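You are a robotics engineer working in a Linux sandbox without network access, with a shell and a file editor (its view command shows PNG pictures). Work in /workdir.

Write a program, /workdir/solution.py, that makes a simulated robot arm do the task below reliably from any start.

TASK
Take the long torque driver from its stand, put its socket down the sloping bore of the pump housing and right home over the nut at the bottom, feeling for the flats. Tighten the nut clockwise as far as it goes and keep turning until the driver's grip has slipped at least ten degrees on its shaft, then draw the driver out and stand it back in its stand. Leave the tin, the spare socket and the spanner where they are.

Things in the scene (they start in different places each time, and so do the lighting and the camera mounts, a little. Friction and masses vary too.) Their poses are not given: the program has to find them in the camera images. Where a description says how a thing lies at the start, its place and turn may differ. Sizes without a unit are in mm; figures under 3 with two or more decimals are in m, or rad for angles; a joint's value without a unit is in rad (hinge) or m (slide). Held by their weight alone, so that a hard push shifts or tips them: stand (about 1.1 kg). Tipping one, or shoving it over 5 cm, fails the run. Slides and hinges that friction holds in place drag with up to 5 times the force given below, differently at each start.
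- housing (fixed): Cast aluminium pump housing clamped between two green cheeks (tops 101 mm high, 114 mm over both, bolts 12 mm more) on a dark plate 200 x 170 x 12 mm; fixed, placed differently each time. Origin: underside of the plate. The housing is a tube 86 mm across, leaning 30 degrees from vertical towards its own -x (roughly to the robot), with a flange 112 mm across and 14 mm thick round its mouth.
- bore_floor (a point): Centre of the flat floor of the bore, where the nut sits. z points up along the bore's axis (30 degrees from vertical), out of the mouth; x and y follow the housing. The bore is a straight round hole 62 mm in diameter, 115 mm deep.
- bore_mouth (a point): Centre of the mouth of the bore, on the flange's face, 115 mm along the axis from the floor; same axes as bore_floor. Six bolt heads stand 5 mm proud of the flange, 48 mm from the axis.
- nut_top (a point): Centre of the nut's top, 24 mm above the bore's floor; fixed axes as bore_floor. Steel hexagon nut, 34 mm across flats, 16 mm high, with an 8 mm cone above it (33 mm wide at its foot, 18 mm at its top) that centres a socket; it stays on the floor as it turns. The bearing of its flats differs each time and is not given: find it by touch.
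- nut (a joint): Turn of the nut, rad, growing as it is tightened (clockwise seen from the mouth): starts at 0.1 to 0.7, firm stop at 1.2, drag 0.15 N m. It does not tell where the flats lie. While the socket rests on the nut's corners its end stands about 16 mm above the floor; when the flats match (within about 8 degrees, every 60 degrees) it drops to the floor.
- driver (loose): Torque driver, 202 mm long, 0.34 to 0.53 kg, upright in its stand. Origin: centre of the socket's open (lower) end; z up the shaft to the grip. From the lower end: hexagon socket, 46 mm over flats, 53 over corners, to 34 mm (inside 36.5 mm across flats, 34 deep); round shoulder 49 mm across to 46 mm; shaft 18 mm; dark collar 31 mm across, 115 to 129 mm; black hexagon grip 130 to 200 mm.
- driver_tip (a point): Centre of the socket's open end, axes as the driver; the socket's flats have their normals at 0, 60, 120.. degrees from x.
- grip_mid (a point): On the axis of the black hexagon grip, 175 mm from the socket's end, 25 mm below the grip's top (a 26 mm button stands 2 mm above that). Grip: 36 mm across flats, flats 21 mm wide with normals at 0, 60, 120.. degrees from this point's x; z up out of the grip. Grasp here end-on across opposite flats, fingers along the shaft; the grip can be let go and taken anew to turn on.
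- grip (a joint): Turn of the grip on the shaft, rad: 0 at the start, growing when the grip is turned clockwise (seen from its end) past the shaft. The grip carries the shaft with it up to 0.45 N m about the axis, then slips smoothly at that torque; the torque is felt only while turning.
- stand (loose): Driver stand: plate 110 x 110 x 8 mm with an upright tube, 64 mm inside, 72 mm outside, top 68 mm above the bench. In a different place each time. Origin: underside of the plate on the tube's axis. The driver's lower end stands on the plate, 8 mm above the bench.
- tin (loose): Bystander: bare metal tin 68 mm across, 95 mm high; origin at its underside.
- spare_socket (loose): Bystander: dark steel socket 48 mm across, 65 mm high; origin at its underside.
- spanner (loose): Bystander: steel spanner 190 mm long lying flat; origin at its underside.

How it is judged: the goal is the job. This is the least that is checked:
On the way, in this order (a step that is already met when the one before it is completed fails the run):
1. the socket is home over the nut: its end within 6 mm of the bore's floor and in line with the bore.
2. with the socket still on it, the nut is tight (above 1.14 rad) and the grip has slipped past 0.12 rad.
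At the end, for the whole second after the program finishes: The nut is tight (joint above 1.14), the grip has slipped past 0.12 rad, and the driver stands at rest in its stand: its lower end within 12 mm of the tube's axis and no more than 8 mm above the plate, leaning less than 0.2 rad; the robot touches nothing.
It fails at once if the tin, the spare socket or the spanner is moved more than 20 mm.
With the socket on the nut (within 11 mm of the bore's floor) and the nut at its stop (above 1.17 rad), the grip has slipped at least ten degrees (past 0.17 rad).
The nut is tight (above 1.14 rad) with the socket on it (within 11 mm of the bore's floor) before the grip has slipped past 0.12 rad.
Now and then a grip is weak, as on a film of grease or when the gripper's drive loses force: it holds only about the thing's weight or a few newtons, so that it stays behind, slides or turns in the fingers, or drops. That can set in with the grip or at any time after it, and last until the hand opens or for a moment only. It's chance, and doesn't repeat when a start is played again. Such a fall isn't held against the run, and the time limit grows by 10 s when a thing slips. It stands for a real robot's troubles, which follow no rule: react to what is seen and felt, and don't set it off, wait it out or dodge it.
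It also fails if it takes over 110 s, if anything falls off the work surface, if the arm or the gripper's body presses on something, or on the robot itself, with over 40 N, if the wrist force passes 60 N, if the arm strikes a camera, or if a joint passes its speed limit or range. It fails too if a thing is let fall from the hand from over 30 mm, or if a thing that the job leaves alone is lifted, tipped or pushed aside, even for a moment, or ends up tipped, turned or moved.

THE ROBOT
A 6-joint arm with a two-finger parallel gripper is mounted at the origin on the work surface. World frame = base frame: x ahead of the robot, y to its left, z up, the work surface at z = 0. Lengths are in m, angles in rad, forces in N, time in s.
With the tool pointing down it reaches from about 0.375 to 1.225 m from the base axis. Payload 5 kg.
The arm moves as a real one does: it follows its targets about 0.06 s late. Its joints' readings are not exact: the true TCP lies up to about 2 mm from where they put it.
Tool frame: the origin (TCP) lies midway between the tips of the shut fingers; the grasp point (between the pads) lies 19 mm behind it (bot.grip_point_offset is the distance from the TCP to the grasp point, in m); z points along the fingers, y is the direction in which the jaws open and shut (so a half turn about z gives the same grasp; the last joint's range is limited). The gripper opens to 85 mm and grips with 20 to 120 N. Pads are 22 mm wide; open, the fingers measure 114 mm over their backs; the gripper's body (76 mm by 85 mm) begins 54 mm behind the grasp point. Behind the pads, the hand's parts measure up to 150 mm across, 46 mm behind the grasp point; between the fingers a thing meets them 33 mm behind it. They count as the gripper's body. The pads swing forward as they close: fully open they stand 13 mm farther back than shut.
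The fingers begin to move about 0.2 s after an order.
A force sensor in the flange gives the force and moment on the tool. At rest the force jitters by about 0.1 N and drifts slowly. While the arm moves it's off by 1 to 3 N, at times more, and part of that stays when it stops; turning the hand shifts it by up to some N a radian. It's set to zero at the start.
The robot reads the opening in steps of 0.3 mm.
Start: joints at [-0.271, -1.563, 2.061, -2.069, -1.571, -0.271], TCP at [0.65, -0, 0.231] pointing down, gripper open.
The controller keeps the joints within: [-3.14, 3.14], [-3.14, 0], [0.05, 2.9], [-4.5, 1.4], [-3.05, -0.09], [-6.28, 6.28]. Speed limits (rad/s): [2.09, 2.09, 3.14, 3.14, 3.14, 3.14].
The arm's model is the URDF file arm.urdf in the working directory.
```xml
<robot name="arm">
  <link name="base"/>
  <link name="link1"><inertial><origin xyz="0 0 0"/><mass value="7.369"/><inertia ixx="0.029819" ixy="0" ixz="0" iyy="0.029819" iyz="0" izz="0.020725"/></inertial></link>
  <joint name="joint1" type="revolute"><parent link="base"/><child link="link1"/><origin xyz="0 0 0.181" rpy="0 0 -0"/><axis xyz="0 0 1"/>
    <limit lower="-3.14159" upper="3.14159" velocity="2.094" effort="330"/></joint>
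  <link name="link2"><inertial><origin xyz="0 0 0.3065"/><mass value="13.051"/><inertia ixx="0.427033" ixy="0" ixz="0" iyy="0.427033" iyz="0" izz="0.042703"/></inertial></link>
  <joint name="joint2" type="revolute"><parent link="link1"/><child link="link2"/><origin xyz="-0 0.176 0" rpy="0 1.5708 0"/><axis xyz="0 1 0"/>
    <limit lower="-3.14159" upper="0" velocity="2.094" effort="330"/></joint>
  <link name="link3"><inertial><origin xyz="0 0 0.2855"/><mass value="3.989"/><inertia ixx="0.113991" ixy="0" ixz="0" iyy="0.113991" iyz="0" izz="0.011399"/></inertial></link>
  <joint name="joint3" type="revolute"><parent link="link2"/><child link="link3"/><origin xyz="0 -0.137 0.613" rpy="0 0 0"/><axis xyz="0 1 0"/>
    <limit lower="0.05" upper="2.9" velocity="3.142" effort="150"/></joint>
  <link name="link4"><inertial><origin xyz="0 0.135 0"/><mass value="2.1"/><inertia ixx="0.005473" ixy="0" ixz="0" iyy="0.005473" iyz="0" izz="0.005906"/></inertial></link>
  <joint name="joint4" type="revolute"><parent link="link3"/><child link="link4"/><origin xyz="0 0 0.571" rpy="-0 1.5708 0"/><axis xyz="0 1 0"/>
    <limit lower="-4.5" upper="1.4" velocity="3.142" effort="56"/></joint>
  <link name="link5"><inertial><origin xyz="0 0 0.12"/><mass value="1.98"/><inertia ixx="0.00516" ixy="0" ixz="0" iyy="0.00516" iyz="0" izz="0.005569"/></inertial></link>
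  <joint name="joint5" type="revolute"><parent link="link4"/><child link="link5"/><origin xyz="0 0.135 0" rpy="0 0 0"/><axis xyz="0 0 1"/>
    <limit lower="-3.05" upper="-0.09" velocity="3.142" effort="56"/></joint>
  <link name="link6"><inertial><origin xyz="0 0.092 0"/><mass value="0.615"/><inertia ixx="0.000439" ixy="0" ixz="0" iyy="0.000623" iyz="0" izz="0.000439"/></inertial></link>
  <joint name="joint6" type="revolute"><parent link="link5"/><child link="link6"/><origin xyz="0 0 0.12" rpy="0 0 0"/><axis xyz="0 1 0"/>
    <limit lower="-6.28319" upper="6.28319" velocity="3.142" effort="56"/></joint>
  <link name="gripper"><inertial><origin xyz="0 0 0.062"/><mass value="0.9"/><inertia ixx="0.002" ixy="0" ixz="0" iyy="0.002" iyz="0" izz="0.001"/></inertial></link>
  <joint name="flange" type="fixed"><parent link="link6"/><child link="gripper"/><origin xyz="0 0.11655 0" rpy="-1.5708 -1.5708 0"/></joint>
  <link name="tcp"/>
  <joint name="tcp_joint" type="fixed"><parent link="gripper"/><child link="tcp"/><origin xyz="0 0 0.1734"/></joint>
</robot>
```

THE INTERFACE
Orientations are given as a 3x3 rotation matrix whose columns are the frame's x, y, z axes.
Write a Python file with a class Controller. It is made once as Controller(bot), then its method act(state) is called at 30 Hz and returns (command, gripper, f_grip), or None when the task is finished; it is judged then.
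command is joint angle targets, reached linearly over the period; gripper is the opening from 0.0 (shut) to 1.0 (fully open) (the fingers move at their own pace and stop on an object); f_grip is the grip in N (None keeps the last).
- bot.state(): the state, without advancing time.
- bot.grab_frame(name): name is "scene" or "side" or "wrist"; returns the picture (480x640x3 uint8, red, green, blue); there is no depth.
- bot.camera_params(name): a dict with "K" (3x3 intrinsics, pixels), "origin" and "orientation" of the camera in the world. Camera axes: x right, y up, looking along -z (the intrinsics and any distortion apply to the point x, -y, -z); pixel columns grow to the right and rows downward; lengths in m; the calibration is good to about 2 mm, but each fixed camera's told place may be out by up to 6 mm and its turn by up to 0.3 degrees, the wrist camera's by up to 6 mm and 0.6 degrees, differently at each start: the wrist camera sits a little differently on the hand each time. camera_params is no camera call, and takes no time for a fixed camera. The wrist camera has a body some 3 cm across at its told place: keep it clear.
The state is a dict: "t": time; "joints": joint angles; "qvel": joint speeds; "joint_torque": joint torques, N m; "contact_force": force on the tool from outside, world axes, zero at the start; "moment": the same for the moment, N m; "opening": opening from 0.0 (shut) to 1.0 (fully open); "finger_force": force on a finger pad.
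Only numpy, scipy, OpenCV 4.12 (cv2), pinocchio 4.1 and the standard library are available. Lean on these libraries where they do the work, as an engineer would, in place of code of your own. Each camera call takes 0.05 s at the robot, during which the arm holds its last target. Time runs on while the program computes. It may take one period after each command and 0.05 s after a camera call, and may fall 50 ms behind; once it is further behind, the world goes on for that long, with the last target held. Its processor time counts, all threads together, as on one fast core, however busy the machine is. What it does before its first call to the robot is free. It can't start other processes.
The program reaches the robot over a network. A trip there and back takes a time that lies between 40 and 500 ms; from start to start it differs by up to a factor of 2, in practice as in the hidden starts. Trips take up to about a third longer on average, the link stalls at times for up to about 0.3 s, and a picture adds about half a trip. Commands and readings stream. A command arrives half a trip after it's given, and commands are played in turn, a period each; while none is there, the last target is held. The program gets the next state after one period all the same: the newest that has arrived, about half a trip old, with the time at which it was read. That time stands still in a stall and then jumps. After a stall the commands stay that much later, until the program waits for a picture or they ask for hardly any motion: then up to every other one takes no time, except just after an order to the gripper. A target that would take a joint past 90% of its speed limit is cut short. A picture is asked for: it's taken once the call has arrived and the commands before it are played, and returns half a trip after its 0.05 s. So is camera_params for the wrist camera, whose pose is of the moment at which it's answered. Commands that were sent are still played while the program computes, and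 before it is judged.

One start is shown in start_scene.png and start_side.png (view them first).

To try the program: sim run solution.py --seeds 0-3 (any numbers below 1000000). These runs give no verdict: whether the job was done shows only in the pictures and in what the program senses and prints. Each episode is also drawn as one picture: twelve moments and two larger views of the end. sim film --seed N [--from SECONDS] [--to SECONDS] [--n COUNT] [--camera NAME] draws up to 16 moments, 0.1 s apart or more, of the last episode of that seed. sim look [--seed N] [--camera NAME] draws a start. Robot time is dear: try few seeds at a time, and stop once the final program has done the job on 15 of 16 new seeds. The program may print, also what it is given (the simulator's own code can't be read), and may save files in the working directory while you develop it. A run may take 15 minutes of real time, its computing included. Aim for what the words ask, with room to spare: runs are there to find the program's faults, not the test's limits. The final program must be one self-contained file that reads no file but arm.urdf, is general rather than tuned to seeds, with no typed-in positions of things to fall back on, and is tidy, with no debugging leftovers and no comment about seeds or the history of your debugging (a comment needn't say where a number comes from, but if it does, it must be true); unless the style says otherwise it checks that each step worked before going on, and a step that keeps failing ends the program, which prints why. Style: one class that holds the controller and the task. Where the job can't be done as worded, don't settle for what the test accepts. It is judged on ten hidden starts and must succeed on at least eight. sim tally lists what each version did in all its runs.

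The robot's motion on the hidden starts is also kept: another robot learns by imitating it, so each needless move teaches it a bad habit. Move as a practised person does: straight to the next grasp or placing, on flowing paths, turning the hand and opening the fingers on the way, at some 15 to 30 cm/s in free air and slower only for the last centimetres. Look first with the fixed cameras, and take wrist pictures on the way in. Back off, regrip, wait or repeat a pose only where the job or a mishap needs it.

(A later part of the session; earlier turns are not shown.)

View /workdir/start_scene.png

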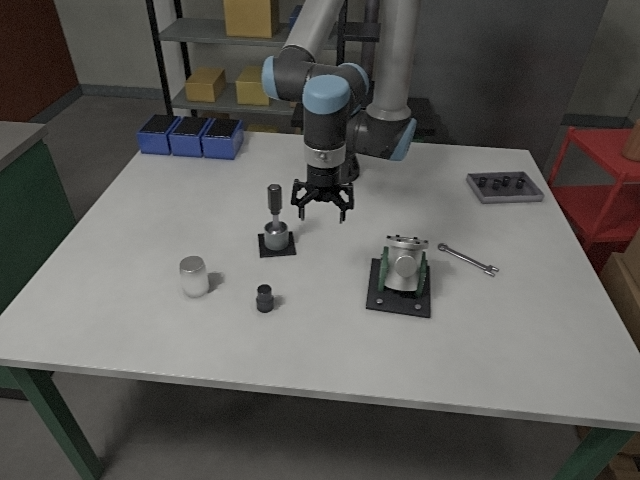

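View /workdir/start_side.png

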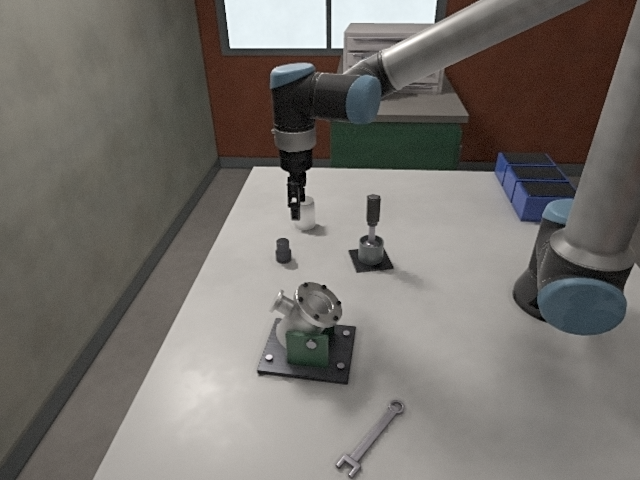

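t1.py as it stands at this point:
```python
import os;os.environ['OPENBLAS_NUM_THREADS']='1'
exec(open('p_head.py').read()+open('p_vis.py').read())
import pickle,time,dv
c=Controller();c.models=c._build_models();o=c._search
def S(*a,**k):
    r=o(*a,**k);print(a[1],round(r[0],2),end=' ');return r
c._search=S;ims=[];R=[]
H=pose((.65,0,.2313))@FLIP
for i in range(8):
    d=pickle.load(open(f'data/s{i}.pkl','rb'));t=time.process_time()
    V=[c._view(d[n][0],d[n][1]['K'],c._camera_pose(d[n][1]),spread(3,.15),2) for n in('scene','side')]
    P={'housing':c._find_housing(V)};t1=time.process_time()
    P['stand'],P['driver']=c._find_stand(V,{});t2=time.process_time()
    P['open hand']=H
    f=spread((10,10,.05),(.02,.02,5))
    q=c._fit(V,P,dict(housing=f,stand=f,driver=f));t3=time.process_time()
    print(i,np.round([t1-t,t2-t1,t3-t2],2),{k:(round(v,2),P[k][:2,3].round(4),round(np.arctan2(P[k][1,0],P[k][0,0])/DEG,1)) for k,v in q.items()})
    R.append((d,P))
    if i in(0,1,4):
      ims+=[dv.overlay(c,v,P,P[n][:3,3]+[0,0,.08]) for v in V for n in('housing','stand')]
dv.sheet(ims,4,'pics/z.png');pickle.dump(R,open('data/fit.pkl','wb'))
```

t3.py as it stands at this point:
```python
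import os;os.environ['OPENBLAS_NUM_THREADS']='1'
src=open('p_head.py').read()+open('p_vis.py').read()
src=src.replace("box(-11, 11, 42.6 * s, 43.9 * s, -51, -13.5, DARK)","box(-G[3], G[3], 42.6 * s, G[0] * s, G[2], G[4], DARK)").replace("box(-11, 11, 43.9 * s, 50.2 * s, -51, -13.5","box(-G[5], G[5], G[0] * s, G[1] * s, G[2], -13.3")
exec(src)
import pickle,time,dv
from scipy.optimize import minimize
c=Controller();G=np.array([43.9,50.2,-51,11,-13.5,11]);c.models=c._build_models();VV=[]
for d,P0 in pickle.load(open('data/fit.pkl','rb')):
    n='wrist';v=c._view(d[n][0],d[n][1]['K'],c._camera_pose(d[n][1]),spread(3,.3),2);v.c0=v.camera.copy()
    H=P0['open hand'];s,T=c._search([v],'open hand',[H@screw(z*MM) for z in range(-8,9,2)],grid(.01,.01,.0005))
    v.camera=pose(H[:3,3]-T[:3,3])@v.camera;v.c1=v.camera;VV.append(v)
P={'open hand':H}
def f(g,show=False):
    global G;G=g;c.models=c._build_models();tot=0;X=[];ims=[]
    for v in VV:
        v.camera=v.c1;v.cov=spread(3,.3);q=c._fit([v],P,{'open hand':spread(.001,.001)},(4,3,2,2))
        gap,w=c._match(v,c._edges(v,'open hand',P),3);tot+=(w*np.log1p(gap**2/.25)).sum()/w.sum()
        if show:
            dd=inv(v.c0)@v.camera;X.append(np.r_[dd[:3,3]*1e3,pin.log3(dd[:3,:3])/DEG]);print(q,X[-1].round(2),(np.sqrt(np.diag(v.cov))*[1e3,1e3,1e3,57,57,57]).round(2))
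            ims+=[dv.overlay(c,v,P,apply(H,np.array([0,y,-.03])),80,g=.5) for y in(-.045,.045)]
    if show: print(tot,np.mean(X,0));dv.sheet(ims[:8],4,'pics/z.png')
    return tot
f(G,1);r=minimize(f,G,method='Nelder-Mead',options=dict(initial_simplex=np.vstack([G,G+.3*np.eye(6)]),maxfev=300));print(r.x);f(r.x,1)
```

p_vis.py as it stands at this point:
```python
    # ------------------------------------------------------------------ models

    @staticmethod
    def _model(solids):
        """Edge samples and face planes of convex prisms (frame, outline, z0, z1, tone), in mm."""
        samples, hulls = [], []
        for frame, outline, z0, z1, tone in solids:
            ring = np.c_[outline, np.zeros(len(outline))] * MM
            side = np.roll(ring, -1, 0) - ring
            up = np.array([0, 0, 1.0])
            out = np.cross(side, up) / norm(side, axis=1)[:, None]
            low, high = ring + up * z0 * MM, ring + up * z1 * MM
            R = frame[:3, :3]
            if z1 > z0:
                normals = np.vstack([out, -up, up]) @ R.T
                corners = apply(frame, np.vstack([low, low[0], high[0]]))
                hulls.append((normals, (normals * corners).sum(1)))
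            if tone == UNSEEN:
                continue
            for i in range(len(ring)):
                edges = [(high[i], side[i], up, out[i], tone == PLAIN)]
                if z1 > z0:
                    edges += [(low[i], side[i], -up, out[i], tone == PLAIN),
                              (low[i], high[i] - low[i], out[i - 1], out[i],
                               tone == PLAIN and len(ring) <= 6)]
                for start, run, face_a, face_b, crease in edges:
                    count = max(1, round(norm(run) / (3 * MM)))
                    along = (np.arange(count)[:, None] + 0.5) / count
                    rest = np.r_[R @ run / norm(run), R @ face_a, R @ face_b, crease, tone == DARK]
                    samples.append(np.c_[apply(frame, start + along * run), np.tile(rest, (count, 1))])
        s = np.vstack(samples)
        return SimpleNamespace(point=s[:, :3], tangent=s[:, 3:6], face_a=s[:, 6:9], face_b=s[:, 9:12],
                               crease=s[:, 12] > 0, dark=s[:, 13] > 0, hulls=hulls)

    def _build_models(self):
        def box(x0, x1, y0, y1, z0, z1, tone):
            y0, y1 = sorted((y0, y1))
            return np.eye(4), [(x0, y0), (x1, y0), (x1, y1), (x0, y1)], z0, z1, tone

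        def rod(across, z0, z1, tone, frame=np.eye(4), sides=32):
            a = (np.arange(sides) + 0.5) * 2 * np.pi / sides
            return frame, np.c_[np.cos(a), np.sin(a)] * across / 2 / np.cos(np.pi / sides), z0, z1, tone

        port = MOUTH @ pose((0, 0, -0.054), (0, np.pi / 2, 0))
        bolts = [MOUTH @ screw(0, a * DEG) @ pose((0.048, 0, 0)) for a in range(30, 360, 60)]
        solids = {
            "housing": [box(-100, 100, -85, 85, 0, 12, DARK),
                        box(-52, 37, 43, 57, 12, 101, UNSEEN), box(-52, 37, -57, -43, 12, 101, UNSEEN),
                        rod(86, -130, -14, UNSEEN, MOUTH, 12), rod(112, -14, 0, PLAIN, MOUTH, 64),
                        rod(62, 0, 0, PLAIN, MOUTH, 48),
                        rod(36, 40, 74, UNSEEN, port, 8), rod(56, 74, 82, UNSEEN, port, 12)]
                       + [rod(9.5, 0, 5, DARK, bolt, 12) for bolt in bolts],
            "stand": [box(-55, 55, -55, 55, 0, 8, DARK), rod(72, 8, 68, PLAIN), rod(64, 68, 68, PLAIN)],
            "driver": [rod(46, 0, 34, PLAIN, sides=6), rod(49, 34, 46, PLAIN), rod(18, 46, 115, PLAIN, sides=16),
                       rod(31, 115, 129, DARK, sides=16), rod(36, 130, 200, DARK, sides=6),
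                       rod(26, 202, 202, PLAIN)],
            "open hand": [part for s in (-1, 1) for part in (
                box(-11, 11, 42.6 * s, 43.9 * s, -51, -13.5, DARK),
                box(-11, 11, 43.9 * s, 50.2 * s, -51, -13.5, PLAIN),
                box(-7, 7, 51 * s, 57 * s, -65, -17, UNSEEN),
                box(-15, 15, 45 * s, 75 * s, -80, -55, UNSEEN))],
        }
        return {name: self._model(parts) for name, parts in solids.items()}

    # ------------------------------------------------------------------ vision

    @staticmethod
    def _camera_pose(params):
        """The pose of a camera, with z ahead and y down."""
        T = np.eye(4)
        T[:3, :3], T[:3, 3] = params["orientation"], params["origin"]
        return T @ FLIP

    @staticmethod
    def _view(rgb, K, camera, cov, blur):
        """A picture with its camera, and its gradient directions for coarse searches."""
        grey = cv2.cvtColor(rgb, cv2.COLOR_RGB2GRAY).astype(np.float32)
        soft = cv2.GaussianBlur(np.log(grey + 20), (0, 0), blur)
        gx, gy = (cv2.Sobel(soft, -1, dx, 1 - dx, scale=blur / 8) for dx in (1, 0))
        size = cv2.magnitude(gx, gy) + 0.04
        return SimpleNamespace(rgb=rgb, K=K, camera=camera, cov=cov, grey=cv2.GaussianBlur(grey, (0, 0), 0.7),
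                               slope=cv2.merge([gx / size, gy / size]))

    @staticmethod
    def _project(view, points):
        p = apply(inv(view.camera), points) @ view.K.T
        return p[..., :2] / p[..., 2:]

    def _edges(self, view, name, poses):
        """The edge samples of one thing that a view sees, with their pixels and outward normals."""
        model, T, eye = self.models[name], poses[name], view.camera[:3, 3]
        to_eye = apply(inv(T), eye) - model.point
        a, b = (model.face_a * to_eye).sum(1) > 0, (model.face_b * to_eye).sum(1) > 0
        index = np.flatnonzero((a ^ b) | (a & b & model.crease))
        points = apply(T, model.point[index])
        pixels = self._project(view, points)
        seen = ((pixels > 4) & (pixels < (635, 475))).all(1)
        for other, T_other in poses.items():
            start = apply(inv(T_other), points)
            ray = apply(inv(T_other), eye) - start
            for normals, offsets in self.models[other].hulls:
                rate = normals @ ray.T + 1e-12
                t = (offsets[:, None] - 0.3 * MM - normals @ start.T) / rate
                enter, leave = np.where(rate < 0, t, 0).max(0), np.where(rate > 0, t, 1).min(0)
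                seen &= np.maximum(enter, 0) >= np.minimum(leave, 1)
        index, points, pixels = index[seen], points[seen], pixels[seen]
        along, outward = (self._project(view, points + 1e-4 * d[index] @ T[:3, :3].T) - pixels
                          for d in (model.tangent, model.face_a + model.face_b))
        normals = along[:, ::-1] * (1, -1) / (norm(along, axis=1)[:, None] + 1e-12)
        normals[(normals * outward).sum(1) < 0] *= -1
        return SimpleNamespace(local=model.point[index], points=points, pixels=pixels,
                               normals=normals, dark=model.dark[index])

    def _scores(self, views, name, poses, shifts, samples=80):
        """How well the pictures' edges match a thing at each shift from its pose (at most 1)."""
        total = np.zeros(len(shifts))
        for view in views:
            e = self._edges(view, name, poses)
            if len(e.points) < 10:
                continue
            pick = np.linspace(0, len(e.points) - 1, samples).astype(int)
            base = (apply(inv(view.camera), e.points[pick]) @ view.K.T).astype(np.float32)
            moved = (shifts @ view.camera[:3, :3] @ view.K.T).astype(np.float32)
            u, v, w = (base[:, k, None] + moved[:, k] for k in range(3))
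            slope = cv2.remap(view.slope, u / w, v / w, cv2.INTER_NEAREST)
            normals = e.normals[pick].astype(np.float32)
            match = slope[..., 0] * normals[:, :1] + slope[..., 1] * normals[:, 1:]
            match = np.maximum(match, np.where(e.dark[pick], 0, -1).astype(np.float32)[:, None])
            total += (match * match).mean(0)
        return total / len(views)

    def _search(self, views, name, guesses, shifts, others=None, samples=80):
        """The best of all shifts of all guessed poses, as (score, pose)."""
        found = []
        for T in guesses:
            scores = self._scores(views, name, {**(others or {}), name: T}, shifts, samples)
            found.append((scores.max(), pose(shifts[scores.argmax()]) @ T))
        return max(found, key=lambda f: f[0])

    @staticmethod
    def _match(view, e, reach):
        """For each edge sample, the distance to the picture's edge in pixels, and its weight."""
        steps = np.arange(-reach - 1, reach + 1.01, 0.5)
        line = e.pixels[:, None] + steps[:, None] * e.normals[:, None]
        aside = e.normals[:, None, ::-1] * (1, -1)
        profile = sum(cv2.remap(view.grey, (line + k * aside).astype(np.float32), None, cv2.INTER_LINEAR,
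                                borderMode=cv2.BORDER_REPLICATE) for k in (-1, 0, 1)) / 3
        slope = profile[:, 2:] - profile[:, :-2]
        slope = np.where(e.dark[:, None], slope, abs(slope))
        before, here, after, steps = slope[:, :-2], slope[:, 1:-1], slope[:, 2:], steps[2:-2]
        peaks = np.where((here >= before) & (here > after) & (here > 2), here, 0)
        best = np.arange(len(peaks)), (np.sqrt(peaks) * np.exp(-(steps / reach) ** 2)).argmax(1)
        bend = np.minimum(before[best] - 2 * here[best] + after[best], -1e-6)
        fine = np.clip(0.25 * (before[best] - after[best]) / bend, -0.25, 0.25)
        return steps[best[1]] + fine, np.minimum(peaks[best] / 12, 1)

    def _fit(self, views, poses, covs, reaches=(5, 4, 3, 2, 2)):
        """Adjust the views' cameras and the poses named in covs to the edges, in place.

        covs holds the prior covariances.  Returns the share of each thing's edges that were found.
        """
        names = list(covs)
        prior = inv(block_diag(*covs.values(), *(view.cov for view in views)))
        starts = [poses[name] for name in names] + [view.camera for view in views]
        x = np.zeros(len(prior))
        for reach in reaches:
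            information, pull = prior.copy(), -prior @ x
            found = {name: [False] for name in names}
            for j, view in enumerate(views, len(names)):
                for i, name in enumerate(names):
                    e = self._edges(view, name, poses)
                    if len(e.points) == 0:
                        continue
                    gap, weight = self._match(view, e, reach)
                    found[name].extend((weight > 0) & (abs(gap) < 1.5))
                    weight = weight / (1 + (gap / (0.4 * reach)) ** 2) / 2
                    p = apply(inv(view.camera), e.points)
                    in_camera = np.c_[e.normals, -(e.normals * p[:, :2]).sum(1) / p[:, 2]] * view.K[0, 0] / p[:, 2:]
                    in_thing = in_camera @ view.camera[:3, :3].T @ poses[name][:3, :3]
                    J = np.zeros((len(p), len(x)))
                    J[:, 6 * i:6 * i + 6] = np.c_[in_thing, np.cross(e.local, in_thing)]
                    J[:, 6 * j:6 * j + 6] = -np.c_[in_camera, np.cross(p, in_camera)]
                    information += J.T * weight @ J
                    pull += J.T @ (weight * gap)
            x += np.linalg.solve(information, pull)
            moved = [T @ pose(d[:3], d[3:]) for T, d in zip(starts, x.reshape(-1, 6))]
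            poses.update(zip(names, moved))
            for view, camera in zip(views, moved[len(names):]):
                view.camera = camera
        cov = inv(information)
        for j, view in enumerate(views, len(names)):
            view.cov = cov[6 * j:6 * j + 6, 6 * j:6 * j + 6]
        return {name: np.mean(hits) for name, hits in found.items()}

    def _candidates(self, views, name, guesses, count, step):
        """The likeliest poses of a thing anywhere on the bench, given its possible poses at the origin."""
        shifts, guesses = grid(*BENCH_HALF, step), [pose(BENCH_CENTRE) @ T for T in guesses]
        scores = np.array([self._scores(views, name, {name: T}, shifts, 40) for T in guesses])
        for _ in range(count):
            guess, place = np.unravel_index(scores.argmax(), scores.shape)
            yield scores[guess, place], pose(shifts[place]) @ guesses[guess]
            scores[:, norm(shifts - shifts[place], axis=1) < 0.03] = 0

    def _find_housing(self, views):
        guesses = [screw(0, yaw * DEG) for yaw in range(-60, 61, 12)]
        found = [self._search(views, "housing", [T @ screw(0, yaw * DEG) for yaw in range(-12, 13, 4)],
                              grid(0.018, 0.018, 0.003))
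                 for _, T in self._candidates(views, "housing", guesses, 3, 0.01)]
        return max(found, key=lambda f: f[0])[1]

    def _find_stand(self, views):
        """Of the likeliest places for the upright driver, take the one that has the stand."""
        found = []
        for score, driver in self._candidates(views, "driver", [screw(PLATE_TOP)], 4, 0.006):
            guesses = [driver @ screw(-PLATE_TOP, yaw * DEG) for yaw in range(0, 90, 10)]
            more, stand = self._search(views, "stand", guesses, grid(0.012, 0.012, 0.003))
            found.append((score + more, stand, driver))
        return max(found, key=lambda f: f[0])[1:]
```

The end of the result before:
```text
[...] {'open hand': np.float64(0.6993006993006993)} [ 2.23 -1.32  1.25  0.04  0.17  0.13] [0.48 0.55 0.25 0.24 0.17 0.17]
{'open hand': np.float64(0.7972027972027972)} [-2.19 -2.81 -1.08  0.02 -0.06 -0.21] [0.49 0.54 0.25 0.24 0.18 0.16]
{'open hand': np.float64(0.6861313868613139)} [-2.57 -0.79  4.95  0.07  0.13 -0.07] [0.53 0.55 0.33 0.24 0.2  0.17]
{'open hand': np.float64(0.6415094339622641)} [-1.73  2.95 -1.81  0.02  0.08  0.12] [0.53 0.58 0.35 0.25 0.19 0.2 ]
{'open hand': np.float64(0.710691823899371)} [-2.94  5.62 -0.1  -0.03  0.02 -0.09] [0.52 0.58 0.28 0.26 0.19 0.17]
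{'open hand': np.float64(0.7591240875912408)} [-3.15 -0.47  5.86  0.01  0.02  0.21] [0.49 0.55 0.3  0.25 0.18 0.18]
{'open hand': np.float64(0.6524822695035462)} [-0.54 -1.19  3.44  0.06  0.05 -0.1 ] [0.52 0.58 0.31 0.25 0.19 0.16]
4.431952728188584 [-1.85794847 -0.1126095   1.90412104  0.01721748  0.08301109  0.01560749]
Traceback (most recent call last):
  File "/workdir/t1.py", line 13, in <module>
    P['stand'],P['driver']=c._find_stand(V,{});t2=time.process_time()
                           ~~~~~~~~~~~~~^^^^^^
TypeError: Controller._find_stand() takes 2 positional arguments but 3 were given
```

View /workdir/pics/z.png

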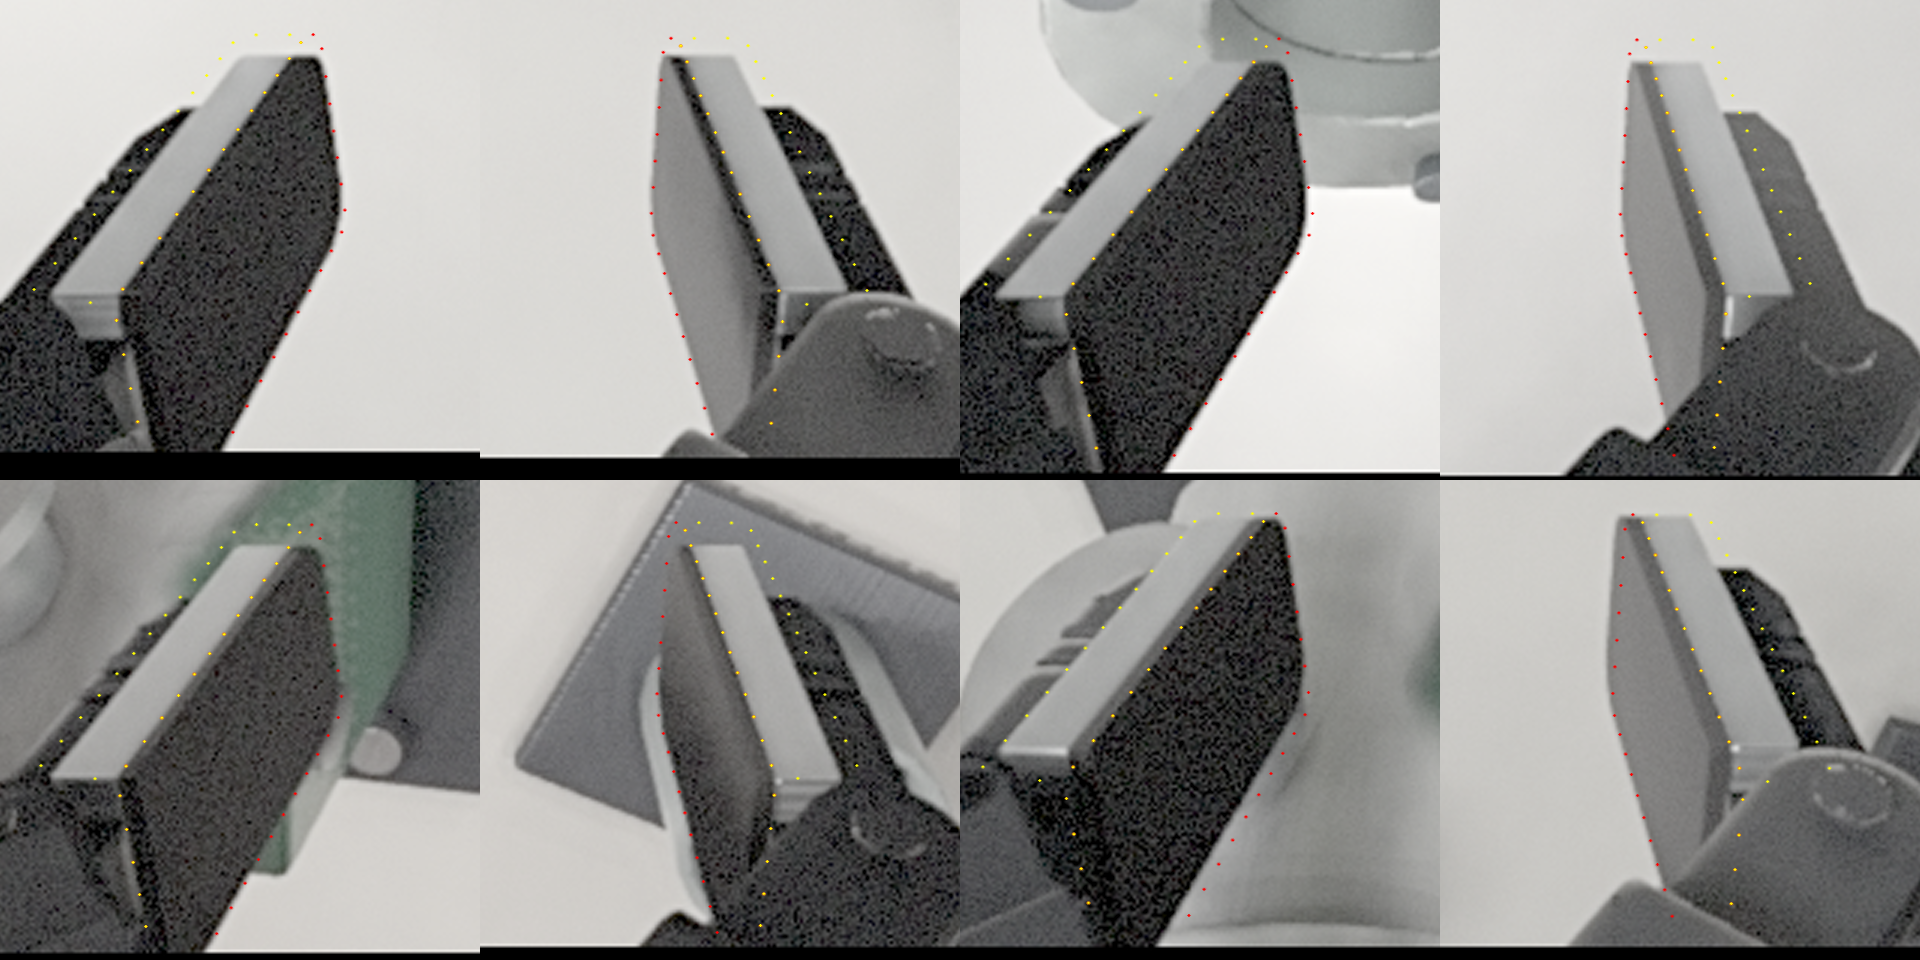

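```bash
cd /workdir; sed -i 's/_find_stand(V,{})/_find_stand(V)/' t1.py; python3 t1.py | sed 's/np.float64//g;s/array//g'; sed -i 's/\[43.9,50.2,-51,11,-13.5,11\]/[44.5,49.4,-50.8,10.8,-13.5,11]/' t3.py; python3 t3.py
```

View /workdir/pics/z.png

```text
housing 0.46 housing 0.41 housing 0.2 stand 0.5 stand 0.3 stand 0.3 stand 0.27 0 [0.25 0.1  0.07] {'housing': ((0.95), ([0.6799, 0.0462]), (-10.7)), 'stand': ((0.92), ([ 0.5983, -0.2257]), (13.0)), 'driver': ((0.96), ([ 0.5982, -0.2268]), (-7.6))}
housing 0.5 housing 0.29 housing 0.46 stand 0.64 stand 0.3 stand 0.32 stand 0.19 1 [0.21 0.09 0.07] {'housing': ((0.96), ([0.632 , 0.0725]), (26.5)), 'stand': ((0.96), ([ 0.5025, -0.3572]), (84.7)), 'driver': ((0.93), ([ 0.5022, -0.3573]), (-2.4))}
housing 0.53 housing 0.26 housing 0.37 stand 0.64 stand 0.26 stand 0.26 stand 0.26 2 [0.17 0.07 0.07] {'housing': ((0.98), ([0.5396, 0.1753]), (-7.8)), 'stand': ((0.99), ([ 0.4615, -0.1239]), (64.9)), 'driver': ((0.95), ([ 0.461 , -0.1242]), (2.1))}
housing 0.58 housing 0.38 housing 0.44 stand 0.65 stand 0.27 stand 0.54 stand 0.24 3 [0.16 0.06 0.07] {'housing': ((0.98), ([0.4974, 0.1067]), (11.6)), 'stand': ((0.98), ([ 0.3748, -0.2224]), (71.1)), 'driver': ((0.93), ([ 0.3745, -0.2224]), (-9.9))}
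housing 0.44 housing 0.29 housing 0.26 stand 0.51 stand 0.24 stand 0.41 stand 0.2 4 [0.16 0.07 0.07] {'housing': ((0.96), ([0.601 , 0.2102]), (-8.2)), 'stand': ((0.93), ([ 0.4761, -0.1654]), (71.1)), 'driver': ((0.95), ([ 0.4758, -0.1661]), (-8.3))}
housing 0.55 housing 0.46 housing 0.29 stand 0.63 stand 0.25 stand 0.24 stand 0.45 5 [0.17 0.08 0.07] {'housing': ((0.98), ([0.633 , 0.0732]), (0.2)), 'stand': ((0.98), ([ 0.4558, -0.3443]), (64.3)), 'driver': ((0.9), ([ 0.4553, -0.3446]), (3.1))}
housing 0.45 housing 0.33 housing 0.32 stand 0.56 stand 0.29 stand 0.28 stand 0.22 6 [0.2  0.08 0.07] {'housing': ((0.98), ([0.5878, 0.0652]), (3.4)), 'stand': ((0.98), ([ 0.5337, -0.2517]), (80.2)), 'driver': ((0.95), ([ 0.5321, -0.2529]), (0.7))}
housing 0.49 housing 0.4 housing 0.27 stand 0.53 stand 0.2 stand 0.23 stand 0.27 7 [0.18 0.08 0.07] {'housing': ((0.96), ([0.6333, 0.1052]), (-2.3)), 'stand': ((0.99), ([ 0.4966, -0.2592]), (18.3)), 'driver': ((0.94), ([ 0.4965, -0.2594]), (0.8))}
{'open hand': np.float64(0.835820895522388)} [-3.48 -2.94  1.07  0.03  0.14  0.22] [0.54 0.52 0.25 0.24 0.19 0.16]
{'open hand': np.float64(0.8602941176470589)} [ 2.75 -1.88  0.62  0.03  0.03  0.13] [0.52 0.54 0.26 0.24 0.19 0.18]
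{'open hand': np.float64(0.8320610687022901)} [-1.58 -4.06  0.76  0.03 -0.12  0.04] [0.57 0.57 0.36 0.24 0.2  0.19]
{'open hand': np.float64(0.7518796992481203)} [-1.84 -0.51  5.74  0.09  0.13  0.03] [0.53 0.56 0.39 0.24 0.2  0.18]
{'open hand': np.float64(0.7019867549668874)} [-1.44  2.09 -1.48  0.04  0.01  0.05] [0.56 0.61 0.39 0.25 0.2  0.19]
{'open hand': np.float64(0.7712418300653595)} [-2.82  4.43  1.82  0.04  0.05 -0.13] [0.53 0.53 0.3  0.23 0.2  0.16]
{'open hand': np.float64(0.8244274809160306)} [-3.31 -1.04  5.26  0.04  0.03 -0.06] [0.51 0.51 0.26 0.24 0.18 0.17]
{'open hand': np.float64(0.8028169014084507)} [ 0.47  0.01  1.58  0.04 -0.03  0.09] [0.52 0.53 0.26 0.24 0.19 0.17]
6.502028427144301 [-1.4077394  -0.48743844  1.92204291  0.04288695  0.03045407  0.04652042]
[ 44.26783367  49.3505815  -50.26367818  10.77321465 -13.53004504
  10.79149734]
{'open hand': np.float64(0.8432835820895522)} [-3.65 -2.81  1.93  0.01  0.23  0.27] [0.49 0.5  0.23 0.23 0.17 0.14]
{'open hand': np.float64(0.8613138686131386)} [ 2.78 -1.71  1.45  0.03  0.02  0.19] [0.48 0.5  0.24 0.23 0.17 0.14]
{'open hand': np.float64(0.7819548872180451)} [-1.59 -3.58  0.57  0.06 -0.17 -0.03] [0.54 0.54 0.35 0.24 0.19 0.19]
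{'open hand': np.float64(0.7299270072992701)} [-1.9  -0.42  6.45  0.06  0.12  0.02] [0.52 0.55 0.37 0.24 0.2  0.17]
{'open hand': np.float64(0.6993464052287581)} [-1.6   2.54 -1.51  0.06  0.04  0.05] [0.54 0.55 0.36 0.24 0.19 0.19]
{'open hand': np.float64(0.7254901960784313)} [-2.64  4.83  1.81  0.01  0.02  0.03] [0.53 0.53 0.29 0.23 0.19 0.18]
{'open hand': np.float64(0.8832116788321168)} [-3.32 -0.7   5.45  0.02  0.05  0.06] [0.47 0.48 0.22 0.22 0.17 0.14]
{'open hand': np.float64(0.8461538461538461)} [ 0.49  0.07  2.4  -0.   -0.06  0.13] [0.49 0.5  0.23 0.23 0.18 0.14]
3.8749166342644386 [-1.42967958 -0.22243401  2.31850552  0.02985828  0.02949423  0.09120126]
```

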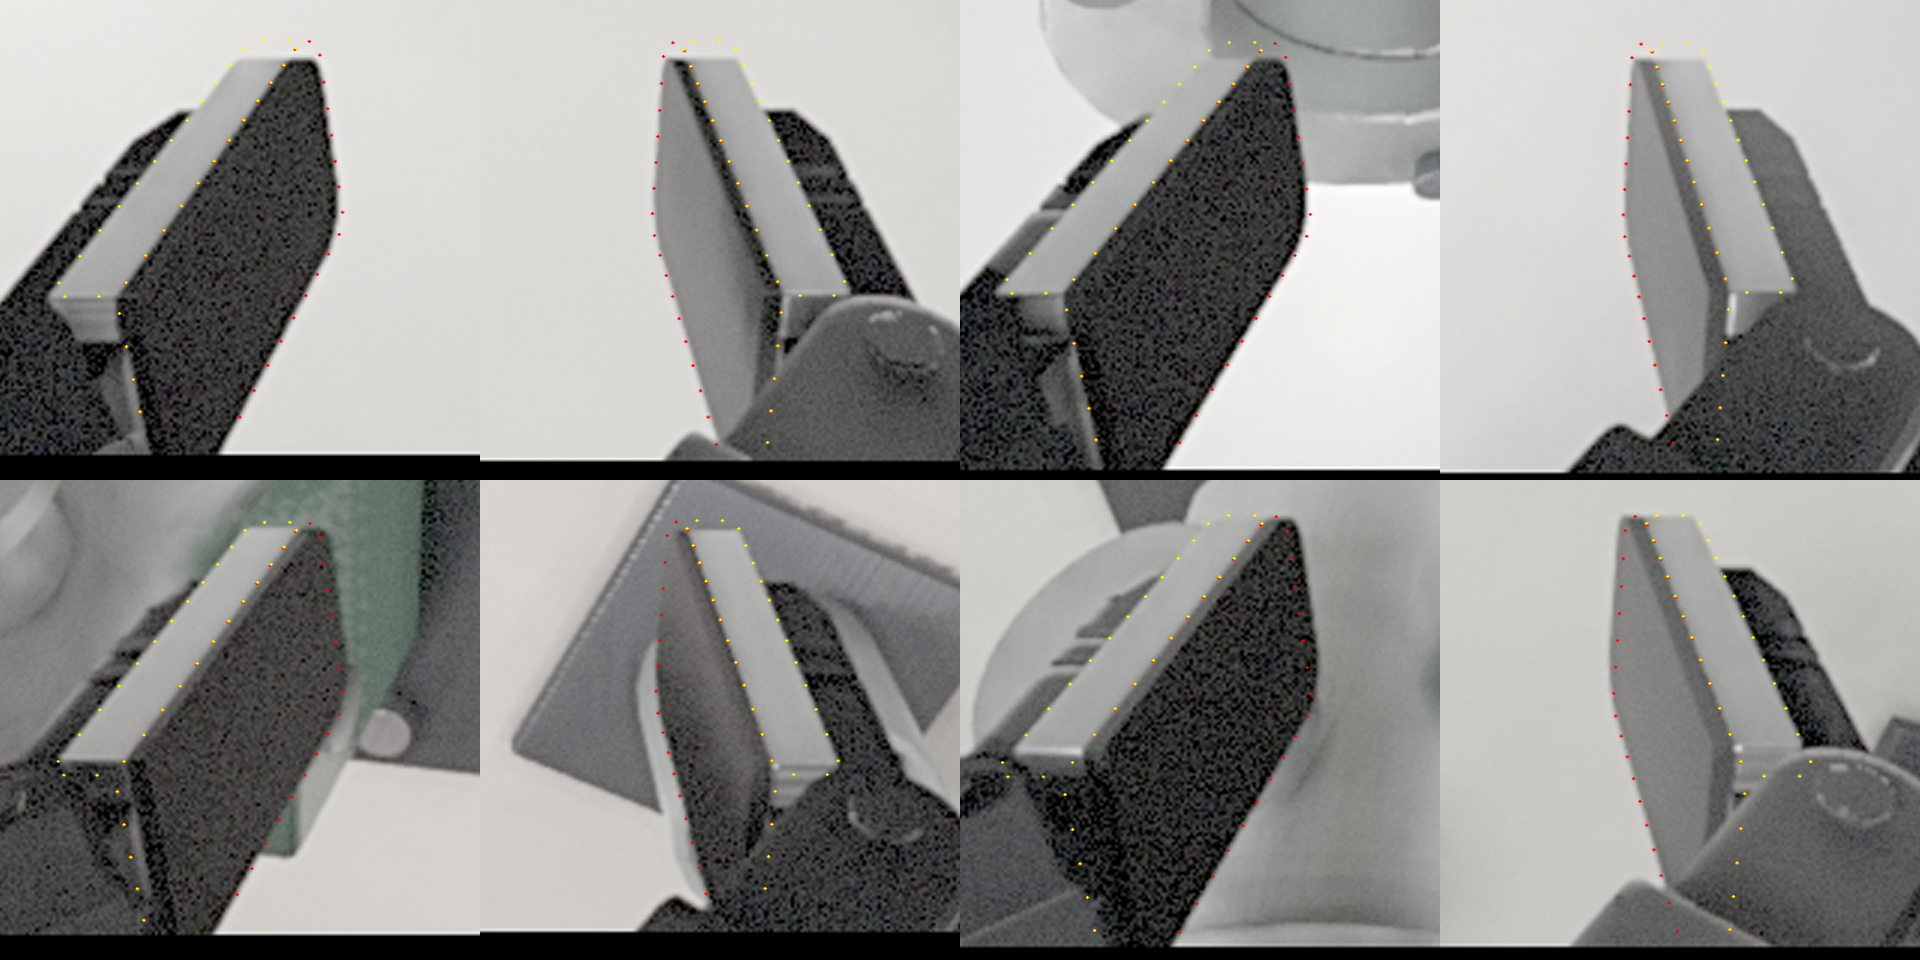

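```bash
cd /workdir; python3 - <<'E'
s=open('p_vis.py').read()
s=s.replace('''        port = MOUTH''','''        def pad(y0, y1, tone):
            half, radius, tip, heel = 11, 3, 13.3, 50.8
            arc = [(half - radius + radius * np.sin(a), tip + radius - radius * np.cos(a))
                   for a in np.linspace(0, np.pi / 2, 4)] + [(half, heel)]
            outline = arc + [(-x, back) for x, back in arc[::-1]]
            return pose(rotvec=(-np.pi / 2, 0, 0)), outline, min(y0, y1), max(y0, y1), tone

        port = MOUTH''')
s=s.replace('''                box(-11, 11, 42.6 * s, 43.9 * s, -51, -13.5, DARK),
                box(-11, 11, 43.9 * s, 50.2 * s, -51, -13.5, PLAIN),
''','''                pad(42.6 * s, 44.3 * s, DARK), pad(44.3 * s, 49.3 * s, PLAIN),
''')
s=s.replace("count = max(1, round(norm(run) / (3 * MM)))","count = max(1, round(norm(run) / (spacing * MM)))").replace("def _model(solids):","def _model(solids, spacing):")
s=s.replace("self._model(parts) for",'self._model(parts, 1 if name == "open hand" else 3) for').replace("box(-15, 15, 45 * s, 75 * s, -80, -55, UNSEEN)","box(-19, 17, 42 * s, 75 * s, -80, -66, UNSEEN)")
open('p_vis.py','w').write(s)
t=open('t3.py').read().split('\n')
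t[2]='''src=src.replace("11, 3, 13.3, 50.8","G[3],G[4],13.3,G[2]").replace("44.3 * s","G[0]*s").replace("49.3 * s","G[1]*s")'''
open('t3.py','w').write('\n'.join(t).replace('[44.5,49.4,-50.8,10.8,-13.5,11]','[44.3,49.3,50.8,11,3.]').replace('eye(6)','eye(5)'))
E
python3 t3.py
```

View /workdir/pics/z.png

```text
{'open hand': np.float64(0.8878048780487805)} [-4.19 -2.8   2.19  0.24  0.4   0.15] [0.35 0.44 0.21 0.19 0.12 0.1 ]
{'open hand': np.float64(0.8891509433962265)} [ 2.02 -1.74  0.92  0.18  0.19 -0.16] [0.34 0.46 0.19 0.19 0.12 0.11]
{'open hand': np.float64(0.8735362997658079)} [-1.99 -3.08 -1.43  0.15 -0.14 -0.32] [0.35 0.46 0.21 0.2  0.12 0.12]
{'open hand': np.float64(0.8607888631090487)} [-2.    0.34  4.04  0.16  0.16  0.01] [0.35 0.43 0.22 0.19 0.12 0.1 ]
{'open hand': np.float64(0.7690721649484537)} [-1.46  2.94 -2.52  0.15  0.04  0.18] [0.35 0.45 0.22 0.19 0.12 0.1 ]
{'open hand': np.float64(0.7855670103092783)} [-3.26  5.41 -0.37  0.17  0.07 -0.47] [0.36 0.43 0.19 0.18 0.12 0.1 ]
{'open hand': np.float64(0.86810551558753)} [-3.3  -0.51  5.54  0.25  0.07  0.08] [0.34 0.42 0.19 0.18 0.12 0.1 ]
{'open hand': np.float64(0.8561643835616438)} [-0.14  0.29  1.74  0.22  0.07 -0.24] [0.34 0.43 0.18 0.19 0.12 0.1 ]
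5.288913152036981 [-1.7899248   0.10539206  1.26337571  0.19135384  0.10765051 -0.09588646]
[44.24647023 49.33311289 50.03926087 10.74645202  3.96891531]
{'open hand': np.float64(0.9228855721393034)} [-3.76 -2.53  2.1   0.15  0.29  0.32] [0.31 0.42 0.19 0.18 0.11 0.08]
{'open hand': np.float64(0.9154589371980676)} [ 2.83 -1.66  1.69  0.06 -0.01  0.19] [0.3  0.43 0.19 0.19 0.11 0.09]
{'open hand': np.float64(0.9228915662650602)} [-1.56 -3.26 -0.67  0.01 -0.3  -0.25] [0.32 0.44 0.19 0.19 0.12 0.09]
{'open hand': np.float64(0.8541176470588235)} [-1.94  0.62  3.88  0.11  0.16  0.09] [0.31 0.42 0.2  0.18 0.11 0.09]
{'open hand': np.float64(0.7965738758029979)} [-1.46  3.   -2.62  0.01  0.04  0.22] [0.35 0.45 0.21 0.19 0.12 0.1 ]
{'open hand': np.float64(0.8162393162393162)} [-2.99  5.44 -0.14  0.03 -0.   -0.32] [0.31 0.42 0.17 0.18 0.11 0.08]
{'open hand': np.float64(0.9240196078431373)} [-3.11 -0.35  5.5   0.14  0.01  0.18] [0.29 0.4  0.17 0.18 0.11 0.08]
{'open hand': np.float64(0.8896713615023474)} [ 0.73  0.41  2.54  0.12 -0.14  0.17] [0.3  0.43 0.18 0.18 0.11 0.08]
2.2056233364501794 [-1.40734412  0.20980126  1.53536246  0.07856611  0.00586813  0.07391964]
```

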